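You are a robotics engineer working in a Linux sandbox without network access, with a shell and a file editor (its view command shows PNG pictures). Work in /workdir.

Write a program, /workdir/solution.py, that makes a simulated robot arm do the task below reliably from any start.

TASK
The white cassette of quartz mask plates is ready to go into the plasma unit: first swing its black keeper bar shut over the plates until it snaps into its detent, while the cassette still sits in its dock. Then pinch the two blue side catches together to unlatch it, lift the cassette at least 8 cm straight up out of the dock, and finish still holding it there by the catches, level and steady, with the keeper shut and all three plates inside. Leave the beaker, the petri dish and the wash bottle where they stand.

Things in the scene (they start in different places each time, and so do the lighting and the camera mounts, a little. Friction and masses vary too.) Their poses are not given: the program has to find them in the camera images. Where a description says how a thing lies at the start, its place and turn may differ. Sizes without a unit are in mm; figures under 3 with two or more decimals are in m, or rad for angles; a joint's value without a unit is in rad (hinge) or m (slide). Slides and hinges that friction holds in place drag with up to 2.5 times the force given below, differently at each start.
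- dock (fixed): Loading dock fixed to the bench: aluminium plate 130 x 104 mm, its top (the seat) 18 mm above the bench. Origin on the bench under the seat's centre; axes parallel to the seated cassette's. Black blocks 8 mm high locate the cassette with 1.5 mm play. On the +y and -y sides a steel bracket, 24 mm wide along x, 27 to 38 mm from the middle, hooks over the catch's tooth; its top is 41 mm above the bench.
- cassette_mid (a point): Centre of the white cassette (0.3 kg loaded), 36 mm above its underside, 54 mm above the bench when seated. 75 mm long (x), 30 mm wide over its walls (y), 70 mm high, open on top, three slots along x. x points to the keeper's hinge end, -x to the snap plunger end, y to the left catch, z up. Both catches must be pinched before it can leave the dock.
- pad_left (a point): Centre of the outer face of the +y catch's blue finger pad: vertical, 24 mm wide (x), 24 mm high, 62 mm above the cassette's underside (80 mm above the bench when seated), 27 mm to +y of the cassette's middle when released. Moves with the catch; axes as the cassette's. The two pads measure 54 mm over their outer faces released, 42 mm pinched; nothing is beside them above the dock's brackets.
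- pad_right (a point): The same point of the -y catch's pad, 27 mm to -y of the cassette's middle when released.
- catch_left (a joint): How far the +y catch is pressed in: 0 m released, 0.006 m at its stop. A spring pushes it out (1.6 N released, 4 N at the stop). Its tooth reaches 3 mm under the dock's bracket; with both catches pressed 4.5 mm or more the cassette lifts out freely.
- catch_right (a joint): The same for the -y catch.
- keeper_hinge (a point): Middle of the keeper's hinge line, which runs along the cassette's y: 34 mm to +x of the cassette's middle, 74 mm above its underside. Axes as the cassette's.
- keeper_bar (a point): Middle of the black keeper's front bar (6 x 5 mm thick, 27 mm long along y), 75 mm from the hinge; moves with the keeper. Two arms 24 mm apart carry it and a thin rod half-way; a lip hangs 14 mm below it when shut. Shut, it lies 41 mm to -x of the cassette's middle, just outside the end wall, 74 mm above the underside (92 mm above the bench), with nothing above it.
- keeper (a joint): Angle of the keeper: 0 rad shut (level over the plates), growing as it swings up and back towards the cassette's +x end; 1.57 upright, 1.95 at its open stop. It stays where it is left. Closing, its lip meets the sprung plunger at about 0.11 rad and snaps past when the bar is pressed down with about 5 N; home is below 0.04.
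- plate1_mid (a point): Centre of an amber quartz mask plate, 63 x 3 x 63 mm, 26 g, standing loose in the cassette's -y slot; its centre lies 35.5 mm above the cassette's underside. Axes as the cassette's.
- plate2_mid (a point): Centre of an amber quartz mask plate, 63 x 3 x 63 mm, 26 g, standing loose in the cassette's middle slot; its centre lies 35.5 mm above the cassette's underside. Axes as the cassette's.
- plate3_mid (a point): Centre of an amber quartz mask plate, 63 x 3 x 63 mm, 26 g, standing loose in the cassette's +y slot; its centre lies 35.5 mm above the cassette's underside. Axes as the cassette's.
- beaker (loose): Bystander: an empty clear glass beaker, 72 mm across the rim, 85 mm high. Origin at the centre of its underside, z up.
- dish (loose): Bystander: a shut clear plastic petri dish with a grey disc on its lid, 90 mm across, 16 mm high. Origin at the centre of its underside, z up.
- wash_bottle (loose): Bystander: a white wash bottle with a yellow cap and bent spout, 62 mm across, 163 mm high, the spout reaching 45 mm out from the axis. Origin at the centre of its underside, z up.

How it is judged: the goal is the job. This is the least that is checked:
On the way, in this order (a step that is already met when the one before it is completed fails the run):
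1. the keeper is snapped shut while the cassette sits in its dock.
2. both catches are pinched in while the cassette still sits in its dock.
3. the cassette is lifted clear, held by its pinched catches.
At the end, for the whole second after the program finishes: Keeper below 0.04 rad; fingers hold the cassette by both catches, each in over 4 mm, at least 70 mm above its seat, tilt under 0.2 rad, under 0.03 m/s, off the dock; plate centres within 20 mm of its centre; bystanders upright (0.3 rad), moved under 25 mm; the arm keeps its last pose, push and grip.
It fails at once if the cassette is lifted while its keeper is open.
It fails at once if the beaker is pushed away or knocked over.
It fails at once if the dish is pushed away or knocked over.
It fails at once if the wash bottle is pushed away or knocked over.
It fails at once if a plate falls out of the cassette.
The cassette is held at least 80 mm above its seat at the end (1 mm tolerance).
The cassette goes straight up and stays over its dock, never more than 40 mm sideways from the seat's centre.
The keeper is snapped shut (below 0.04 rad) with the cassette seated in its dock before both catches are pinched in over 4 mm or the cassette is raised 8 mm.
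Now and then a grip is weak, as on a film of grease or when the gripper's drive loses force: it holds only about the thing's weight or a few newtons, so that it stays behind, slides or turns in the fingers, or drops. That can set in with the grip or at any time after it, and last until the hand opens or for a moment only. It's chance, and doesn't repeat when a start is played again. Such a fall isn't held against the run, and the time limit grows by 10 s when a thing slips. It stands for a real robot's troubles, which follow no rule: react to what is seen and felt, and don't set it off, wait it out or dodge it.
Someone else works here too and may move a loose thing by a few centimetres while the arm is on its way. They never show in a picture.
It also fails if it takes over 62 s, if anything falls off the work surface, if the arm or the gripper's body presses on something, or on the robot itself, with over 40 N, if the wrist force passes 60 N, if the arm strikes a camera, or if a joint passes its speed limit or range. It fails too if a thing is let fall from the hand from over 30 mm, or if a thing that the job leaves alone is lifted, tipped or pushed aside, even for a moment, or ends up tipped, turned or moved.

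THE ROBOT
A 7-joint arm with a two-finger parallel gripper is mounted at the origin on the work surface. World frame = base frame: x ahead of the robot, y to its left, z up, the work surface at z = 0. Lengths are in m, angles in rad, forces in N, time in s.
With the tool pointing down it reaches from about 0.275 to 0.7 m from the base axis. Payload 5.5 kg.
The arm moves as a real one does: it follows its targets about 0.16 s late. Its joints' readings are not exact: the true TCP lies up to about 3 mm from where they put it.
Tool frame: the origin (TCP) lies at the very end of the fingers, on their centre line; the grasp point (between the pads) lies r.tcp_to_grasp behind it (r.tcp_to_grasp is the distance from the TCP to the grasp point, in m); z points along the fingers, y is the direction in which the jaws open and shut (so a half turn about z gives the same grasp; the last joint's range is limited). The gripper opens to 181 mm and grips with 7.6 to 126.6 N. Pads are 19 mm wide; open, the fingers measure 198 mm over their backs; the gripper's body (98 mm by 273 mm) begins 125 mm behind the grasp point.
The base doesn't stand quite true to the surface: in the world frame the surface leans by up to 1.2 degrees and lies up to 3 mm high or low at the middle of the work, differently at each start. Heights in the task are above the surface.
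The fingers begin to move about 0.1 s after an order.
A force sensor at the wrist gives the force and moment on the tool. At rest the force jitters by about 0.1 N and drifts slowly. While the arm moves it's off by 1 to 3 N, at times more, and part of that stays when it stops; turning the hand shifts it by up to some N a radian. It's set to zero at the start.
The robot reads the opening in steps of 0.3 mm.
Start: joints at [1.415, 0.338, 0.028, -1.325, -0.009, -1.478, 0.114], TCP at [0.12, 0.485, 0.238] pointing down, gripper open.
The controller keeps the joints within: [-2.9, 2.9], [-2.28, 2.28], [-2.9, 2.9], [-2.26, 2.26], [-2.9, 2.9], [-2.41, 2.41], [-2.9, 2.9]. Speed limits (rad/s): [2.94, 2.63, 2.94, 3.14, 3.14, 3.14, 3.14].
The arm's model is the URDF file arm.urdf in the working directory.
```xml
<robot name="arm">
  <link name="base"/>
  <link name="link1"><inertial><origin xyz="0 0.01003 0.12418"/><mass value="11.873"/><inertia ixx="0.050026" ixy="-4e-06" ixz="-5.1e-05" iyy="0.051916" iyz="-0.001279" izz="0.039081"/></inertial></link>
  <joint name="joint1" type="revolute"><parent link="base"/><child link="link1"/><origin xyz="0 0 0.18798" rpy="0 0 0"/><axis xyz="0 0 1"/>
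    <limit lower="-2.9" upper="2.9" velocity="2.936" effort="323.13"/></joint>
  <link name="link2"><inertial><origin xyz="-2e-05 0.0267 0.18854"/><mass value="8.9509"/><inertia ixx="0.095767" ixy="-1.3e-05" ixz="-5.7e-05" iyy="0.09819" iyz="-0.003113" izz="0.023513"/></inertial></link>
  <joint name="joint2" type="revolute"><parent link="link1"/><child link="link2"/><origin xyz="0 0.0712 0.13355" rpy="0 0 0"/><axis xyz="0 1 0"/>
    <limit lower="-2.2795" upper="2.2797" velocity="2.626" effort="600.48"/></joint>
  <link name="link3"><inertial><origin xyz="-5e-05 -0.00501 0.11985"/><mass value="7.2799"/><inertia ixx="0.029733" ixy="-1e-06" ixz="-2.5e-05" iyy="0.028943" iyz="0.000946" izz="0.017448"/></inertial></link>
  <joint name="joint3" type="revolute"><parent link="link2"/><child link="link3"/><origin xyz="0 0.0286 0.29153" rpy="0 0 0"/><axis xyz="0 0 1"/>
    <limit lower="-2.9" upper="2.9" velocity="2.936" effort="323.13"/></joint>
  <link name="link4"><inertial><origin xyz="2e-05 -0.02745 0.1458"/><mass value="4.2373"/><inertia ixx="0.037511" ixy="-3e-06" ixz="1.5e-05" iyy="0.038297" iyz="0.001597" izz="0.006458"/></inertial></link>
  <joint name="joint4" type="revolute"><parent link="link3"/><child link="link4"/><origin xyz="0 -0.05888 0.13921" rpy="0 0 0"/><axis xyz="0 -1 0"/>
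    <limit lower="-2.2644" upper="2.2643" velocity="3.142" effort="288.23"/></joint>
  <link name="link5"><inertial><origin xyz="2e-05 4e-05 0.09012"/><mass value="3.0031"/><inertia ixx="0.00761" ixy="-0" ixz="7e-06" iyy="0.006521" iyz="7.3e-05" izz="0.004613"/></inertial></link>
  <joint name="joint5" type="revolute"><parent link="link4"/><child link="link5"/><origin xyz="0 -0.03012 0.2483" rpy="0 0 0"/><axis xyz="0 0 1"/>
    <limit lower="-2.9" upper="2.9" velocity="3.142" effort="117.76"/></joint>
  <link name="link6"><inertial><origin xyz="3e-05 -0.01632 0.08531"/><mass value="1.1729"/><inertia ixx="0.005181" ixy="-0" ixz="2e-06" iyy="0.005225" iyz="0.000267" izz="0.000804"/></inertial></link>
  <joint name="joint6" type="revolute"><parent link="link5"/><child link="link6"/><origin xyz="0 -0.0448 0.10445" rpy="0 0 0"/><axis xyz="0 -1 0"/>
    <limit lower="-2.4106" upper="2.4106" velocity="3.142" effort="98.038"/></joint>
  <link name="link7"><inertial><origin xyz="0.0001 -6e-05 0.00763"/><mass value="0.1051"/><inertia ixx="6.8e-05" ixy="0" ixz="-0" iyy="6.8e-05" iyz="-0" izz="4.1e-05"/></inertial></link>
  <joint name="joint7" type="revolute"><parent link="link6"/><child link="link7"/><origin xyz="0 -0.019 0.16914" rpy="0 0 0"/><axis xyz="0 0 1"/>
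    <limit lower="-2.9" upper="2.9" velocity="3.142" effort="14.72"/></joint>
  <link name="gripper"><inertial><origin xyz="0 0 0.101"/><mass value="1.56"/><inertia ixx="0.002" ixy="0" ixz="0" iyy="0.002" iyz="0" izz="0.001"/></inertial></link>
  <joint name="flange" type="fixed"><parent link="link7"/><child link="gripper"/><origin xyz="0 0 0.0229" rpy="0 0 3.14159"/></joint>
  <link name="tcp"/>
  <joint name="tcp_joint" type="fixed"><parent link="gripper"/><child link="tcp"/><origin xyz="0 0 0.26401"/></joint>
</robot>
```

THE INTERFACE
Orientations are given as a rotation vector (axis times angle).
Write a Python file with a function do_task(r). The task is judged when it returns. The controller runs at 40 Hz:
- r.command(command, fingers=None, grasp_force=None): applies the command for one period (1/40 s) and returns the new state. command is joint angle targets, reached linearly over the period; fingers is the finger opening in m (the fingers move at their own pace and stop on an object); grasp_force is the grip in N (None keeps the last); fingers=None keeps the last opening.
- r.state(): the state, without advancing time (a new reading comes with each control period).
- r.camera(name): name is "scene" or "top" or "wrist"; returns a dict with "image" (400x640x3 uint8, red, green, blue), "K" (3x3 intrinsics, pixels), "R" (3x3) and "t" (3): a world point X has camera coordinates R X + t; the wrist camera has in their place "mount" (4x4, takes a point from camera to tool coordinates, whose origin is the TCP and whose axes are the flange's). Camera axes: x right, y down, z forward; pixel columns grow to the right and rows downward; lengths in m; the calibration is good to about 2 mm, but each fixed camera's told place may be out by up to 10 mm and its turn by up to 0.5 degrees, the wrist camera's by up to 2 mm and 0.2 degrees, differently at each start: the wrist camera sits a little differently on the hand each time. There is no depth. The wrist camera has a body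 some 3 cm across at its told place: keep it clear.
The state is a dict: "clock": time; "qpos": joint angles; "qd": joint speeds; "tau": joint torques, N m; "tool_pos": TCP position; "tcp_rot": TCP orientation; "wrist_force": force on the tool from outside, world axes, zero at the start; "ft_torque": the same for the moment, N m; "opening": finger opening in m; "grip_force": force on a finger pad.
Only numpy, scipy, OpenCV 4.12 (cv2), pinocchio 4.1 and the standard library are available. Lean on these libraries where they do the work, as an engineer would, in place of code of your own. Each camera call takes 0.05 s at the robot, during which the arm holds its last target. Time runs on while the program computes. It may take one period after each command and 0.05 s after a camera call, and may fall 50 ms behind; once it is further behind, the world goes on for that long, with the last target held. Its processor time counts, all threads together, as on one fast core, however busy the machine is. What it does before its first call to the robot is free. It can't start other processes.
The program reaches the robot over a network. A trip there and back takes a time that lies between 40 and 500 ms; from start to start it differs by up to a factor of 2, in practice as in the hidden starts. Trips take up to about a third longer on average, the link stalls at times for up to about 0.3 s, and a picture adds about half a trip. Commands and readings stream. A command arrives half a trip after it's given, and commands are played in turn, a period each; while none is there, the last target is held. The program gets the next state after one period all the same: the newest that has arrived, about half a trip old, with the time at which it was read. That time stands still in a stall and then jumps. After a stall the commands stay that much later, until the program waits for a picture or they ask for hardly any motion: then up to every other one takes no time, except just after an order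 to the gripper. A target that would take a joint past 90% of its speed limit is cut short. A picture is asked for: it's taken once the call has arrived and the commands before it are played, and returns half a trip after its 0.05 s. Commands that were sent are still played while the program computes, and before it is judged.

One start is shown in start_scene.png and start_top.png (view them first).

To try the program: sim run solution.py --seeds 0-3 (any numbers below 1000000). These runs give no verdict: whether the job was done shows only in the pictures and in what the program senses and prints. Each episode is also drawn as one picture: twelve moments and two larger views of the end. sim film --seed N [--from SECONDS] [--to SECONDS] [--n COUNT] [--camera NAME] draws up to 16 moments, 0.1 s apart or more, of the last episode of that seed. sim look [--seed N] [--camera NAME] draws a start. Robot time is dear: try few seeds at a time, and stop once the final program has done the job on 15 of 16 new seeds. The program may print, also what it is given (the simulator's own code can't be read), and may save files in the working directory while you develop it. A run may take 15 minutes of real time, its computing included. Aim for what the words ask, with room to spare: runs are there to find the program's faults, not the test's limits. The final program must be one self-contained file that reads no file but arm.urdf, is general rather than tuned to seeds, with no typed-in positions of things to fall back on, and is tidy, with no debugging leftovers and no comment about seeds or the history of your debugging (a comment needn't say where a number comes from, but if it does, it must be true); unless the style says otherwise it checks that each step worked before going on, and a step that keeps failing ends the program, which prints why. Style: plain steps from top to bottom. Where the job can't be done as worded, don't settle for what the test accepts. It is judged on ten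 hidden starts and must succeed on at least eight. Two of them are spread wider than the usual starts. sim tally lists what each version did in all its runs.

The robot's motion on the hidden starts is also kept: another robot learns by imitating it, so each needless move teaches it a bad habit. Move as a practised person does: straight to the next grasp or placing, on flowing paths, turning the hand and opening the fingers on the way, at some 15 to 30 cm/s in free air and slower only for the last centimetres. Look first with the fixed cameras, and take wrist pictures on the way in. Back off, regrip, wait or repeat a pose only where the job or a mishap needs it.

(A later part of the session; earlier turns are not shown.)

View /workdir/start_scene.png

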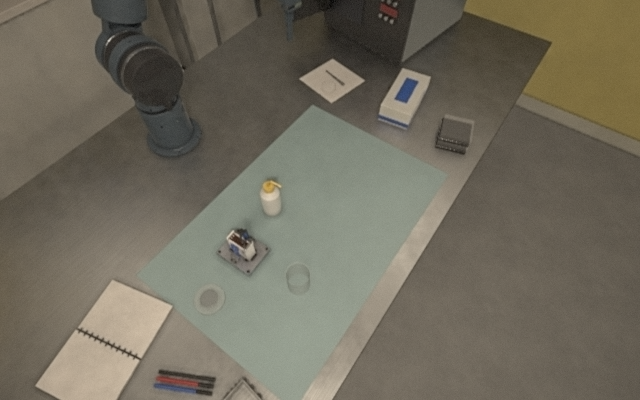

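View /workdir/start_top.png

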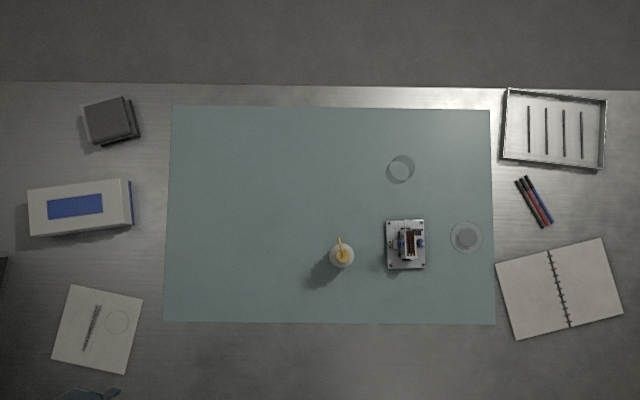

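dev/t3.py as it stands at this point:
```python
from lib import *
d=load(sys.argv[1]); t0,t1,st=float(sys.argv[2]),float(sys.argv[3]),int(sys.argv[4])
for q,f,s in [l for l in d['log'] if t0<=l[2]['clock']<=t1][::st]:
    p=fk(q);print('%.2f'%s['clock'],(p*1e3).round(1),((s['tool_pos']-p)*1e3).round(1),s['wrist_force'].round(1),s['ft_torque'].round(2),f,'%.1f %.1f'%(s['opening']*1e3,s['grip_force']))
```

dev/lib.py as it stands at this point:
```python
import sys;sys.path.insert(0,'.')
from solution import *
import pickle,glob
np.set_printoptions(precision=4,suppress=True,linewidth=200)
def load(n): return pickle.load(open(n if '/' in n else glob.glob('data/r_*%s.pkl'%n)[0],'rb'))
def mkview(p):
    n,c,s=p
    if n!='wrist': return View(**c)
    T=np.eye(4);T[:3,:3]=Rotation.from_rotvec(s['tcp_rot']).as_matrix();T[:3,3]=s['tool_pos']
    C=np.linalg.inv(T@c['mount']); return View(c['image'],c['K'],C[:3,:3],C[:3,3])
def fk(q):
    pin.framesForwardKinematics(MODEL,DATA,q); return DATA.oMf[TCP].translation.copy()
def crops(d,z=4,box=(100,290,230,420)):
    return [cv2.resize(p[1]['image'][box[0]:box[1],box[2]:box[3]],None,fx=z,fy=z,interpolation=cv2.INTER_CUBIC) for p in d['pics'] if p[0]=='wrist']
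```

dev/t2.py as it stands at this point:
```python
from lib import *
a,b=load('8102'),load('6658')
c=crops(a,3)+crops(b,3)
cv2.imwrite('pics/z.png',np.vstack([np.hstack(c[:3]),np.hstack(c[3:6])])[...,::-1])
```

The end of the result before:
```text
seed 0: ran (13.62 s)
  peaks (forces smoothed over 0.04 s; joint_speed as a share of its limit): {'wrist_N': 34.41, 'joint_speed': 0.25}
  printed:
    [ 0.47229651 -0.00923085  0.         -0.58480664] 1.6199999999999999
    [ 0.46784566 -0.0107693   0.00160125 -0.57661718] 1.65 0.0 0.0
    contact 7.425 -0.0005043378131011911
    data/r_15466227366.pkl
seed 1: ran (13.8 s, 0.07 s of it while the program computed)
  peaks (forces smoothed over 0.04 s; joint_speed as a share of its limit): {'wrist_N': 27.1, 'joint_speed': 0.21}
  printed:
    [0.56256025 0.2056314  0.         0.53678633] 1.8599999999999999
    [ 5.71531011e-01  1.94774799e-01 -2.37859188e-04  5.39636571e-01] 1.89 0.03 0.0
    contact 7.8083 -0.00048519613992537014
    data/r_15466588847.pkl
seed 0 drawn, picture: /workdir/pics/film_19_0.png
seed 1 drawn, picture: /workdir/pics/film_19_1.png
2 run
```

```bash
cd /workdir; python dev/t3.py 7366 4.2 8.3 2; echo; python dev/t3.py 7366 9.3 13 4; echo; python dev/t3.py 8847 5.6 8.4 2; python dev/t3.py 8847 9.7 13 4
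cat > dev/t2.py <<'E'
from lib import *
cv2.imwrite('pics/z.png',np.vstack([np.hstack(crops(load(n),3,(110,290,250,400))[-4:]) for n in sys.argv[1:]])[...,::-1])
E
python dev/t2.py 7366 8847
```

View /workdir/pics/z.png

```text
4.20 [518.7 -43.8 148.8] [ 9.8 -4.8 14.5] [ 1.  -1.3  0.2] [-0.06 -0.03 -0.02] 0.016 16.1 0.0
4.25 [514.6 -41.2 149.6] [12.2 -7.5  8.2] [ 1.2 -1.6 -0.3] [-0.05 -0.05 -0.01] 0.016 16.1 0.0
4.29 [510.4 -38.5 150.3] [ 14.6 -10.2   3.9] [ 0.8 -1.2  0. ] [-0.07 -0.06 -0.01] 0.016 16.1 0.0
4.35 [506.2 -35.7 150.7] [ 15.1 -12.2  -1.3] [ 0.9 -2.5 -1.8] [-0.15 -0.06 -0.01] 0.016 16.1 0.0
4.40 [502.1 -33.  151.1] [ 15.5 -13.3  -4.2] [ 0.3 -1.6 -1.6] [-0.12 -0.04 -0.01] 0.016 16.1 0.0
4.45 [497.9 -30.3 151.4] [ 15.9 -13.6  -5.1] [ 1.1 -1.4 -1.6] [-0.1  -0.05 -0.01] 0.016 16.1 0.0
4.49 [493.7 -27.6 151.3] [ 17.  -13.9  -4.3] [ 0.8 -1.1 -0.8] [-0.08 -0.05 -0.02] 0.016 16.1 0.0
4.54 [489.6 -24.9 150.8] [ 17.7 -13.6  -2.3] [ 0.9 -0.9 -0.6] [-0.11 -0.07 -0.01] 0.016 16.1 0.1
4.60 [485.5 -22.2 149.8] [ 17.7 -12.7   0.6] [ 1.  -1.2 -0.2] [-0.14 -0.09 -0.  ] 0.016 16.1 0.2
4.64 [481.4 -19.6 148.4] [ 18.7 -12.9   3. ] [ 1.  -1.5 -0.2] [-0.13 -0.08 -0.02] 0.016 16.1 0.2
4.70 [477.6 -17.1 146.6] [ 18.1 -12.1   5.4] [ 0.6 -1.6  0.5] [-0.1  -0.09 -0.  ] 0.016 16.1 0.1
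4.75 [473.8 -14.7 144.4] [ 17.8 -11.7   7.3] [ 0.6 -1.9  0.3] [-0.11 -0.09 -0.01] 0.016 16.1 0.1
4.80 [470.2 -12.3 141.8] [ 17.2 -11.4   8.9] [ 0.4 -1.3 -0.4] [-0.09 -0.08 -0.01] 0.016 16.1 0.1
4.85 [466.9 -10.1 138.9] [ 16.5 -11.   10.4] [ 0.8 -1.8 -0.3] [-0.08 -0.08 -0.01] 0.016 16.1 0.1
4.88 [463.7  -8.1 135.6] [ 17.  -11.4  12.6] [ 0.9 -1.5  0.3] [-0.08 -0.08 -0.  ] 0.016 16.1 0.1
4.95 [460.8  -6.2 132. ] [ 14.9 -10.1  13.5] [ 0.8 -1.1 -0.2] [-0.09 -0.07 -0.02] 0.016 16.1 0.1
5.00 [458.2  -4.5 128.2] [13.9 -9.5 14.9] [ 0.8 -1.5 -0.1] [-0.09 -0.05 -0.01] 0.016 16.1 0.1
5.04 [455.9  -3.  124. ] [13.4 -9.2 16.8] [ 0.8 -1.5  0.1] [-0.08 -0.07 -0.02] 0.016 16.1 0.1
5.09 [453.8  -1.7 119.7] [12.2 -8.4 18.1] [ 0.2 -1.1 -0.4] [-0.07 -0.06 -0.01] 0.016 16.1 0.1
5.15 [452.1  -0.6 115.1] [10.5 -7.3 18.7] [-0.5 -1.5 -0.3] [-0.09 -0.04 -0.01] 0.016 16.1 0.1
5.20 [450.9   0.3 111. ] [ 9.1 -6.4 19.2] [ 0.4 -1.7 -0.1] [-0.06 -0.04 -0.01] 0.016 16.1 0.1
5.24 [450.1   0.8 108.2] [ 7.9 -5.5 18.6] [ 0.8 -1.5  0.1] [-0.06 -0.04 -0.01] 0.016 16.1 0.1
5.30 [449.9   0.9 107.1] [ 5.6 -4.1 14.7] [ 1.  -0.9 -0.8] [-0.04 -0.03 -0.03] 0.016 16.1 0.1
5.35 [449.8   1.  107. ] [ 3.9 -3.  10.9] [ 0.4 -0.8  0. ] [-0.03 -0.02 -0.02] 0.016 16.1 0.1
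5.38 [449.8   1.  107. ] [ 2.9 -2.4  8.6] [ 0.3 -0.6 -0.4] [-0.03 -0.01 -0.01] 0.016 16.1 0.0
5.44 [449.8   1.  107. ] [ 1.6 -1.7  5.7] [ 0.1 -1.4 -0.4] [-0.07 -0.01 -0.01] None 16.1 0.0
5.49 [449.8   1.  107. ] [ 1.2 -1.3  4.3] [ 0.4 -2.  -0.2] [-0.14 -0.   -0.  ] None 16.1 0.0
5.55 [449.8   1.  107. ] [ 1.1 -0.7  3.1] [ 0.4 -1.1  0.2] [-0.06  0.02 -0.01] None 16.1 0.0
5.60 [449.8   1.  107. ] [ 1.1 -0.5  2.4] [ 0.3 -1.2 -0. ] [-0.06  0.   -0.  ] None 16.1 0.0
5.65 [449.8   1.  107. ] [ 1.  -0.4  1.8] [ 0.2 -1.1  0. ] [-0.06  0.01 -0.01] None 16.1 0.0
5.69 [449.8   1.  106.5] [ 0.9 -0.4  1.7] [ 0.5 -1.4 -0.1] [-0.08  0.   -0.01] None 16.1 0.0
5.75 [449.8   1.  106.1] [ 0.6 -0.3  1.7] [ 0.8 -1.4 -0.1] [-0.06 -0.03 -0.01] None 16.1 0.0
5.80 [449.8   1.  105.7] [ 0.5 -0.3  1.8] [ 0.6 -1.1 -0.1] [-0.05 -0.04 -0.  ] None 16.1 0.0
5.85 [449.8   1.  105.4] [ 0.5 -0.2  1.8] [ 0.7 -1.  -0.1] [-0.06 -0.02 -0.01] None 16.1 0.0
5.89 [449.8   1.  105.1] [ 0.4 -0.2  1.8] [ 0.7 -1.2  0.1] [-0.05 -0.05 -0.  ] None 16.1 0.0
5.95 [449.8   1.  104.6] [ 0.3 -0.2  1.8] [ 0.9 -1.2 -0.1] [-0.06 -0.04 -0.02] None 16.1 0.0
6.00 [449.8   1.  104.3] [ 0.2 -0.2  1.7] [ 0.9 -0.9  0.1] [-0.05 -0.03 -0.02] None 16.1 0.0
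6.04 [449.8   1.  103.8] [ 0.1 -0.2  1.9] [ 0.6 -1.   0. ] [-0.03 -0.03  0.  ] None 16.1 0.0
6.09 [449.8   1.  103.5] [ 0.1 -0.2  1.8] [ 0.7 -0.8 -0.3] [-0.03 -0.01 -0.01] None 16.1 0.0
6.15 [449.8   1.  103. ] [ 0.1 -0.2  1.8] [ 0.6 -0.8 -0.2] [-0.04 -0.01 -0.01] None 16.1 0.0
6.20 [449.8   1.  102.6] [ 0.  -0.2  1.8] [ 0.7 -0.9 -0.1] [-0.04 -0.01 -0.01] None 16.1 0.0
6.25 [449.8   1.  102.2] [ 0.  -0.2  1.7] [ 0.5 -1.1 -0.2] [-0.04 -0.02 -0.01] None 16.1 0.0
6.30 [449.8   1.  101.8] [ 0.  -0.2  1.8] [ 0.4 -1.1 -0.2] [-0.05 -0.   -0.  ] None 16.1 0.0
6.33 [449.8   1.  101.4] [ 0.  -0.2  1.9] [ 0.6 -1.2 -0.1] [-0.05 -0.01 -0.  ] None 16.1 0.0
6.40 [449.8   1.  101. ] [-0.   0.   1.7] [ 0.6 -1.1 -0.1] [-0.06 -0.02 -0.01] None 16.1 0.0
6.44 [449.8   1.  100.6] [-0.   0.1  1.8] [ 0.5 -1.  -0.1] [-0.06 -0.03 -0.01] None 16.1 0.0
6.50 [449.8   1.  100.2] [-0.   0.1  1.7] [ 0.1 -1.2  2. ] [-0.09  0.07 -0.01] None 16.1 1.0
6.55 [449.8   1.   99.7] [-0.   0.2  1.8] [-0.6 -1.1  5.5] [-0.    0.3  -0.01] None 16.1 2.7
6.60 [449.8   1.   99.4] [-0.   0.2  1.8] [-1.2 -0.6  6.6] [ 0.12  0.49 -0.02] None 16.1 3.2
6.65 [449.8   1.   99.1] [-0.1  0.2  1.8] [-1.4 -0.2  5.8] [ 0.22  0.56 -0.02] None 16.1 2.8
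6.69 [449.8   1.   98.7] [-0.1  0.2  1.9] [-0.8  0.   4.8] [ 0.22  0.45 -0.01] None 16.1 2.3
6.75 [449.8   1.   98.2] [-0.1  0.2  1.8] [-0.8 -0.1  4. ] [ 0.21  0.38 -0.  ] None 16.1 1.9
6.80 [449.8   1.   97.8] [-0.1  0.2  1.8] [-1.  -0.1  3. ] [0.17 0.35 0.  ] None 16.1 1.5
6.85 [449.8   1.   97.4] [-0.1  0.2  1.8] [-0.7 -0.2  2.9] [ 0.17  0.37 -0.  ] None 16.1 1.4
6.90 [449.8   1.   97. ] [-0.1  0.2  1.8] [-0.9 -0.3  2.5] [0.15 0.29 0.01] None 16.1 1.1
6.95 [449.8   1.   96.6] [-0.1  0.2  1.7] [-0.6 -0.4  1.5] [0.08 0.22 0.01] None 16.1 0.6
6.99 [449.8   1.   96.2] [-0.1  0.2  1.8] [-0.2 -0.7  0.6] [ 0.03  0.15 -0.  ] None 16.1 0.3
7.05 [449.8   1.   95.7] [0.  0.2 1.7] [ 0.3 -1.2 -0. ] [-0.05 -0.02 -0.02] None 16.1 0.0
7.10 [449.8   1.   95.2] [0.  0.3 1.8] [ 0.2 -0.7  0.1] [-0.05 -0.01  0.  ] None 16.1 0.0
7.15 [449.8   1.   94.9] [0.  0.3 1.7] [ 0.2 -0.8  0.2] [-0.04  0.   -0.  ] None 16.1 0.0
7.20 [449.8   1.   94.4] [0.  0.3 1.8] [ 0.3 -0.7 -0. ] [-0.05 -0.   -0.02] None 16.1 0.0
7.24 [449.8   1.   94. ] [0.  0.3 1.9] [ 0.6 -0.7 -0.3] [-0.04 -0.03 -0.01] None 16.1 0.0
7.30 [449.8   1.   93.6] [-0.   0.3  1.8] [ 0.5 -1.   1.1] [-0.03 -0.01 -0.  ] None 16.1 0.7
7.34 [449.8   1.   93.2] [0.  0.3 1.8] [-0.2 -0.8  6.2] [ 0.11  0.21 -0.01] None 16.1 3.2
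7.40 [449.8   1.   92.9] [0.  0.3 1.8] [-1.6 -0.3 12.3] [ 0.23  0.58 -0.01] None 16.1 6.2
7.45 [449.8   1.   92.7] [0.1 0.3 1.8] [-2.6  0.1 16.7] [ 0.31  0.89 -0.01] None 16.1 8.5
7.48 [449.8   1.   93. ] [0.1 0.3 1.3] [-3.4  0.5 21.6] [ 0.4   1.14 -0.02] None 16.1 11.0
7.53 [449.8   1.   94.5] [ 0.1  0.3 -0.4] [-4.8  1.  28.5] [ 0.51  1.56 -0.02] None 16.1 14.4
7.60 [449.9   0.9  98. ] [ 0.   0.3 -3.9] [-5.9  1.4 33.6] [ 0.62  1.89 -0.02] None 16.1 17.0
7.65 [450.5   0.5 102.3] [-0.6  0.7 -8.3] [-5.9  1.3 33.6] [ 0.61  1.89 -0.02] None 16.1 16.9
7.69 [452.3  -0.7 106.2] [ -2.4   1.9 -12.2] [-5.7  1.5 33.6] [ 0.61  1.87 -0.04] 0.072 16.1 16.9
7.74 [454.9  -2.4 109.1] [ -5.1   3.6 -15. ] [-0.8  1.1 31.7] [ 0.49  0.44 -0.02] 0.072 16.1 16.0
7.80 [456.9  -3.6 110.8] [ -8.2   4.7 -16.4] [ 5.7 -1.1 15.1] [-0.17 -1.42 -0.02] 0.072 16.1 8.0
7.83 [457.7  -4.2 111.5] [-10.1   5.1 -16.1] [ 1.1 -1.   0.1] [-0.05 -0.19 -0.02] 0.072 16.1 0.4
7.90 [457.8  -4.2 111.6] [-10.7   4.7 -13.1] [-0.4 -0.2 -0.4] [-0.01  0.08 -0.01] 0.072 21.9 0.0
7.94 [457.8  -4.2 111.6] [ -8.7   4.2 -10.4] [-0.3 -0.8 -0. ] [-0.05  0.02 -0.01] 0.072 29.5 0.0
7.99 [457.8  -4.2 111.6] [-5.6  3.3 -7.2] [ 0.2 -1.5  0.4] [-0.06 -0.06 -0.01] None 39.5 0.0
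8.04 [457.8  -4.2 111.6] [-3.   2.4 -4.8] [ 1.3 -0.8  0.5] [-0.05 -0.1  -0.01] None 50.2 0.0
8.10 [457.8  -4.2 111.6] [-1.7  1.6 -3.3] [ 1.2 -0.8  0.4] [-0.06 -0.08 -0.  ] None 62.9 0.0
8.15 [457.8  -4.2 111.6] [-1.6  1.  -2.8] [ 0.5 -1.1  0. ] [-0.05 -0.04 -0.01] None 68.7 0.0
8.19 [457.8  -4.2 111.6] [-1.6  0.7 -2.5] [ 0.5 -1.  -0.1] [-0.05 -0.01 -0.01] None 70.5 0.0

9.39 [467.8 -10.8  70.1] [0.5 0.5 0.7] [ 0.5 -1.   0.1] [-0.07 -0.03 -0.01] 0.034 72.0 0.0
9.45 [467.8 -10.8  70.1] [0.6 0.4 0.6] [ 0.5 -1.1  0. ] [-0.05 -0.03 -0.01] 0.034 72.0 0.0
9.61 [467.8 -10.8  70.1] [0.4 0.1 0.4] [ 0.6 -1.3 -0. ] [-0.06 -0.02 -0.01] 0.034 66.0 0.0
9.71 [467.8 -10.8  70.1] [ 0.3 -0.1  0.4] [ 0.1 -1.1  4.6] [-0.03 -0.01 -0.03] 0.034 46.5 3.1
9.81 [467.8 -10.8  70.1] [ 0.3 -0.2  0.4] [-1.2 -1.5 13.3] [-0.01  0.45 -0.02] 0.034 41.0 8.9
9.91 [467.8 -10.8  70.1] [ 0.3 -0.2  0.4] [-1.3 -1.5 13.3] [ 0.02  0.45 -0.02] 0.034 41.0 9.0
10.01 [467.8 -10.8  70.1] [ 0.3 -0.2  0.4] [-1.2 -1.5 13.4] [ 0.01  0.46 -0.01] 0.034 41.0 9.0
10.10 [467.8 -10.8  70.1] [ 0.3 -0.2  0.4] [-1.3 -1.5 13.4] [ 0.01  0.46 -0.02] 0.034 41.0 9.0
10.37 [467.8 -10.8  70.1] [ 0.3 -0.2  0.4] [-1.3 -1.4 13.4] [ 0.01  0.46 -0.  ] None 41.0 9.0
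10.46 [467.8 -10.8  70.6] [ 0.3 -0.2 -0.1] [-1.2 -1.5 13.5] [ 0.01  0.46 -0.01] None 41.0 9.0
10.56 [467.8 -10.8  73.1] [ 0.3 -0.2 -2.6] [-1.3 -1.4 13.5] [ 0.02  0.46 -0.01] None 41.0 9.0
10.67 [467.8 -10.8  76.1] [ 0.3 -0.2 -5.6] [-1.2 -1.4 13.4] [ 0.02  0.46 -0.01] None 41.0 9.0
10.77 [467.8 -10.8  79.1] [ 0.  -0.2 -8.6] [ 4.1 -1.  11.5] [ 0.15 -1.09 -0.01] None 41.0 9.1
10.87 [467.8 -10.8  84.3] [ -1.5  -0.4 -13.4] [ 8.9 -2.3  5.9] [-0.18 -2.62 -0.12] None 41.0 9.0
10.97 [467.8 -10.8  97.1] [ -4.1  -0.6 -24.3] [ 4.4  2.1 -5.9] [ 1.04 -1.29 -0.07] None 40.7 9.1
11.07 [467.8 -10.8 112.1] [ -4.9  -0.8 -32.9] [ 2.7  1.2 -6.2] [ 0.79 -0.83 -0.11] None 40.7 9.1
11.17 [467.8 -10.8 127.1] [ -3.6  -1.  -34.8] [-0.4 -0.8 -4.2] [-0.04 -0.04 -0.01] None 40.7 8.9
11.27 [467.8 -10.8 142.1] [ -2.   -1.1 -34.4] [ 0.1 -1.  -2.9] [-0.03 -0.04 -0.01] None 40.7 8.9
11.36 [467.8 -10.8 157.1] [ -1.7  -1.3 -35.5] [ 0.2 -1.4 -3.3] [-0.04 -0.03 -0.01] None 40.7 8.9
11.47 [467.8 -10.8 168.2] [ -1.5  -1.6 -30.5] [ 0.2 -1.3 -4.3] [-0.06 -0.03 -0.01] None 40.7 8.9
11.57 [467.8 -10.8 170.1] [ -1.2  -1.8 -17.8] [ 0.1 -0.9 -3. ] [-0.05  0.   -0.02] None 40.7 8.9
11.67 [467.8 -10.8 170.1] [-0.2 -1.8 -6.7] [ 0.5 -1.5 -1.8] [-0.05 -0.04 -0.01] None 40.7 8.9
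11.77 [467.8 -10.8 170.1] [ 0.1 -1.8 -2. ] [ 0.7 -2.2 -2.4] [-0.18 -0.05 -0.01] None 39.2 19.8
11.87 [467.8 -10.8 170.1] [-0.6 -1.  -1.3] [ 0.3 -1.2 -3.6] [-0.04 -0.   -0.02] None 39.2 19.8
11.97 [467.8 -10.8 170.1] [-0.6 -0.7 -0.9] [ 0.9 -1.  -3.5] [-0.05 -0.04 -0.01] None 39.2 19.8

5.61 [553.1 183.7 104.2] [ 0.  -0.1  1.2] [-0.6  0.3 -0.2] [-0.01  0.   -0.  ] None 16.1 0.0
5.66 [553.1 183.7 103.6] [ 0.2 -0.1  1.6] [-0.6  0.2  0. ] [-0.01  0.    0.  ] None 16.1 0.0
5.71 [553.1 183.7 103.1] [ 0.4 -0.   1.9] [-0.5  0.1 -0. ] [-0.01  0.   -0.  ] None 16.1 0.0
5.76 [553.1 183.7 102.8] [0.4 0.  1.8] [-0.5  0.2  0.2] [-0.01  0.    0.  ] None 16.1 0.0
5.81 [553.1 183.7 102.5] [0.4 0.  1.8] [-0.6 -0.1  0.1] [-0.01 -0.    0.01] None 16.1 0.0
5.86 [553.1 183.7 102.2] [ 0.3 -0.   1.8] [-0.5 -0.1  0.1] [-0.    0.01  0.01] None 16.1 0.0
5.91 [553.1 183.7 101.8] [ 0.3 -0.   1.9] [-0.7  0.2 -0. ] [-0.02  0.    0.01] None 16.1 0.0
5.96 [553.1 183.7 101.5] [ 0.3 -0.   1.9] [-0.7  0.1  0. ] [-0.02 -0.01 -0.  ] None 16.1 0.0
6.01 [553.1 183.7 101.3] [ 0.3 -0.   1.9] [-0.8  0.1  0.1] [-0.01 -0.    0.  ] None 16.1 0.0
6.06 [553.1 183.7 101.1] [0.4 0.  1.9] [-0.5 -0.   0.2] [-0.02  0.01  0.  ] None 16.1 0.0
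6.11 [553.1 183.7 100.9] [0.4 0.  1.9] [-0.6  0.3  0.1] [-0.    0.01  0.01] None 16.1 0.0
6.16 [553.1 183.7 100.7] [0.4 0.  1.9] [-0.5  0.1 -0. ] [-0.    0.01  0.  ] None 16.1 0.0
6.21 [553.1 183.7 100.5] [0.4 0.  1.9] [-0.7  0.2  0.1] [-0.01  0.01  0.  ] None 16.1 0.0
6.26 [553.1 183.7 100.4] [0.5 0.1 1.9] [-0.8  0.3  0.1] [-0.01  0.02  0.02] None 16.1 0.0
6.31 [553.1 183.7 100.3] [0.5 0.1 1.9] [-0.8  0.2  0.1] [-0.01  0.01  0.01] None 16.1 0.0
6.36 [553.1 183.7 100.2] [0.5 0.1 1.9] [-0.8  0.3 -0. ] [-0.01  0.01 -0.  ] None 16.1 0.0
6.41 [553.1 183.7 100. ] [0.6 0.1 2. ] [-0.9  0.2  0.1] [-0.    0.01  0.  ] None 16.1 0.0
6.46 [553.1 183.7 100. ] [0.6 0.1 2. ] [-1.   0.3  0.1] [0.   0.01 0.01] None 16.1 0.0
6.51 [553.1 183.7  99.9] [0.6 0.1 2. ] [-0.6  0.1  0.1] [-0.02  0.01  0.01] None 16.1 0.0
6.56 [553.1 183.7  99.8] [0.6 0.1 2. ] [-0.6  0.2  0. ] [-0.02  0.    0.02] None 16.1 0.0
6.61 [553.1 183.7  99.8] [0.6 0.1 2. ] [-0.7  0.3  0.1] [0.   0.01 0.01] None 16.1 0.0
6.66 [553.1 183.7  99.7] [0.6 0.1 1.9] [-0.7  0.3  0.2] [0.   0.01 0.01] None 16.1 0.0
6.71 [553.1 183.7  99.4] [0.5 0.1 1.8] [-0.9  0.1  0.5] [-0.01  0.    0.01] None 16.1 0.0
6.76 [553.1 183.7  99. ] [0.4 0.  1.7] [-0.5  0.1  0.3] [ 0.01  0.01 -0.  ] None 16.1 0.0
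6.81 [553.1 183.7  98.5] [0.3 0.  1.8] [-0.   0.5  1.4] [ 0.02 -0.08  0.  ] None 16.1 0.7
6.85 [553.1 183.7  98.2] [ 0.3 -0.   1.9] [-0.4  0.4  3.5] [-0.04  0.    0.02] None 16.1 1.8
6.91 [553.1 183.7  97.9] [ 0.3 -0.   1.9] [-0.8 -0.   6.6] [-0.13  0.17 -0.  ] None 16.1 3.2
6.96 [553.1 183.7  97.6] [ 0.3 -0.   1.8] [-0.9  0.   5.8] [-0.18  0.2  -0.01] None 16.1 2.7
7.01 [553.1 183.7  97.3] [ 0.2 -0.   1.8] [-0.7 -0.4  5.2] [-0.18  0.19  0.01] None 16.1 2.5
7.06 [553.1 183.7  96.9] [ 0.2 -0.1  1.8] [-0.5 -0.5  4.4] [-0.19  0.19 -0.02] None 16.1 2.1
7.11 [553.1 183.7  96.5] [ 0.1 -0.1  1.8] [-0.8 -0.3  3.8] [-0.22  0.18  0.  ] None 16.1 1.7
7.16 [553.1 183.7  96.1] [ 0.1 -0.1  1.8] [-0.9 -0.5  3. ] [-0.25  0.18  0.01] None 16.1 1.4
7.21 [553.1 183.7  95.7] [ 0.  -0.1  1.8] [-1.  -0.9  2.3] [-0.24  0.17 -0.01] None 16.1 1.1
7.26 [553.1 183.7  95.3] [-0.  -0.1  1.8] [-0.9 -0.8  1.6] [-0.22  0.16  0.01] None 16.1 0.8
7.31 [553.1 183.7  94.8] [-0.  -0.1  1.8] [-0.9 -0.5  1.3] [-0.18  0.11  0.  ] None 16.1 0.5
7.36 [553.1 183.7  94.4] [-0.  -0.1  1.8] [-0.8 -0.3  0.5] [-0.05  0.03  0.01] None 16.1 0.1
7.41 [553.1 183.7  93.9] [ 0.  -0.   1.8] [-0.5 -0.2  0.4] [-0.02 -0.01  0.01] None 16.1 0.0
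7.46 [553.1 183.7  93.5] [ 0.  -0.   1.8] [-0.6 -0.1  0.3] [-0.01  0.01  0.01] None 16.1 0.0
7.51 [553.1 183.7  93.1] [ 0.  -0.   1.8] [-0.7 -0.1  0.4] [-0.  0. -0.] None 16.1 0.0
7.56 [553.1 183.7  92.6] [ 0.  -0.   1.8] [-0.7 -0.   0.2] [-0.01  0.01  0.  ] None 16.1 0.0
7.61 [553.1 183.7  92.2] [0.  0.  1.8] [-0.6  0.2  0.1] [-0.    0.01 -0.01] None 16.1 0.0
7.66 [553.1 183.7  91.8] [0.  0.  1.8] [-0.6 -0.1  1. ] [-0.    0.01 -0.  ] None 16.1 0.4
7.71 [553.1 183.7  91.4] [0.  0.  1.8] [-0.9 -0.2  6.5] [-0.11  0.24  0.01] None 16.1 3.1
7.76 [553.1 183.7  91.1] [0.  0.  1.9] [-1.9 -0.9 10.7] [-0.26  0.51 -0.02] None 16.1 5.1
7.81 [553.1 183.7  90.9] [ 0.  -0.   1.9] [-2.8 -1.1 14.3] [-0.38  0.75 -0.01] None 16.1 6.9
7.86 [553.1 183.7  90.9] [ 0.1 -0.   1.7] [-3.7 -1.5 18.5] [-0.5   0.98 -0.02] None 16.1 9.1
7.91 [553.1 183.7  91.7] [ 0.1 -0.   0.8] [-4.6 -1.9 23.2] [-0.61  1.24  0.  ] None 16.1 11.5
7.96 [553.1 183.7  94.2] [ 0.1 -0.  -1.8] [-5.3 -2.3 26. ] [-0.69  1.45 -0.  ] None 16.1 12.9
8.01 [553.3 183.9  98.3] [-0.2 -0.2 -5.9] [-5.4 -2.2 26.9] [-0.69  1.47 -0.01] None 16.1 13.3
8.06 [554.5 184.6 102.5] [ -1.4  -0.9 -10.2] [-5.4 -2.2 27. ] [-0.69  1.48 -0.02] None 16.1 13.3
8.11 [556.9 186.  105.9] [ -3.8  -2.3 -13.6] [-5.3 -2.3 26.9] [-0.7   1.47 -0.01] 0.072 16.1 13.3
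8.16 [559.5 187.5 108.3] [ -6.7  -4.  -15.8] [ 4.6  2.1 21.2] [ 0.48 -1.32  0.02] 0.072 16.1 10.9
8.21 [560.9 188.4 109.4] [ -9.1  -5.2 -15.8] [ 0.   1.  -1.1] [ 0.04 -0.04  0.01] 0.072 16.1 0.0
8.26 [561.2 188.6 109.7] [ -9.7  -5.7 -13.2] [-2.  -0.6 -1. ] [-0.05  0.12  0.  ] 0.072 18.5 0.0
8.31 [561.2 188.6 109.8] [-7.6 -4.8 -9.2] [-1.4  0.   0.1] [-0.04  0.07  0.01] 0.072 26.4 0.0
8.35 [561.2 188.6 109.8] [-4.7 -3.6 -5.9] [-0.8  0.   0.7] [ 0.   -0.03 -0.01] None 34.4 0.0
9.70 [571.5 194.8  68.3] [0.6 0.6 0.8] [0.1 0.1 0.4] [-0.02 -0.01 -0.01] 0.034 72.0 0.0
9.80 [571.5 194.8  68.3] [0.4 0.4 0.6] [-0.4  0.1  0.5] [-0.02 -0.    0.01] 0.034 68.4 0.0
9.89 [571.5 194.8  68.3] [0.4 0.3 0.5] [-0.4  0.2  3.4] [ 0.06  0.02 -0.01] 0.034 52.0 2.1
10.00 [571.5 194.8  68.3] [0.5 0.2 0.6] [-1.   0.5 11.4] [ 0.15  0.3  -0.01] 0.034 41.0 9.0
10.10 [571.5 194.8  68.3] [0.5 0.2 0.6] [-1.1  0.4 12.5] [0.1  0.23 0.01] 0.034 41.0 9.0
10.20 [571.5 194.8  68.3] [0.5 0.2 0.6] [-0.9  0.2 12.6] [0.09 0.23 0.  ] 0.034 41.0 9.0
10.30 [571.5 194.8  68.3] [0.5 0.2 0.6] [-1.   0.3 12.5] [ 0.1   0.24 -0.01] 0.034 41.0 9.0
10.40 [571.5 194.8  68.3] [0.5 0.2 0.6] [-0.9  0.4 12.5] [ 0.1   0.24 -0.01] 0.034 41.0 9.0
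10.63 [571.5 194.8  68.5] [0.5 0.2 0.3] [-1.   0.4 12.5] [ 0.1   0.22 -0.  ] None 41.0 9.0
10.73 [571.5 194.8  70.5] [ 0.5  0.2 -1.7] [-0.9  0.3 12.6] [ 0.1   0.23 -0.01] None 41.0 9.0
10.83 [571.5 194.8  73.5] [ 0.5  0.2 -4.7] [-0.9  0.2 12.5] [ 0.09  0.23 -0.01] None 41.0 9.0
10.93 [571.5 194.8  76.5] [ 0.4  0.1 -7.7] [ 0.   0.6 12.3] [ 0.17  0.01 -0.01] None 41.0 9.0
11.03 [571.5 194.8  80.5] [ -0.3  -0.2 -11.6] [ 9.1  4.8 10. ] [ 1.31 -2.64 -0.01] None 41.0 9.0
11.13 [571.5 194.8  91.6] [ -2.1  -1.1 -21.7] [4.8 1.9 1.1] [ 0.49 -1.46  0.02] None 40.7 9.0
11.23 [571.5 194.8 106.5] [ -4.8  -2.3 -32.9] [-0.   0.4 -5.2] [ 0.17 -0.29 -0.01] None 40.7 9.0
11.33 [571.5 194.8 121.5] [ -3.9  -2.2 -35.6] [-0.7  0.8 -3.8] [-0.02  0.05 -0.01] None 40.7 9.0
11.43 [571.5 194.8 136.5] [ -1.2  -1.3 -33.7] [-0.4 -0.3 -3.4] [ 0.02 -0.06  0.  ] None 40.7 9.0
11.53 [571.5 194.8 151.5] [ -0.5  -1.3 -33. ] [-0.3 -0.7 -2.9] [-0.  0.  0.] None 40.7 9.0
11.63 [571.5 194.8 164.5] [ -0.5  -1.5 -31.1] [-1.  -0.2 -3.1] [ 0.    0.01 -0.  ] None 40.7 9.0
11.73 [571.5 194.8 168.2] [ -0.3  -1.4 -20.2] [-0.1 -0.3 -2.8] [-0.03  0.04 -0.  ] None 40.7 9.0
11.83 [571.5 194.8 168.3] [ 0.5 -1.1 -8.3] [-0.3 -0.3 -0.8] [-0.01  0.01 -0.01] None 40.7 9.0
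11.93 [571.5 194.8 168.3] [ 0.8 -1.  -2.6] [ 0.1 -0.1 -1.9] [ 0.01 -0.   -0.01] None 39.2 20.0
12.03 [571.5 194.8 168.3] [ 0.1 -1.3 -1.4] [-0.1 -0.3 -3. ] [-0.    0.03 -0.01] None 39.2 20.0
12.13 [571.5 194.8 168.3] [-0.  -1.3 -1. ] [-0.3 -0.2 -3. ] [0.   0.02 0.  ] None 39.2 20.0
```

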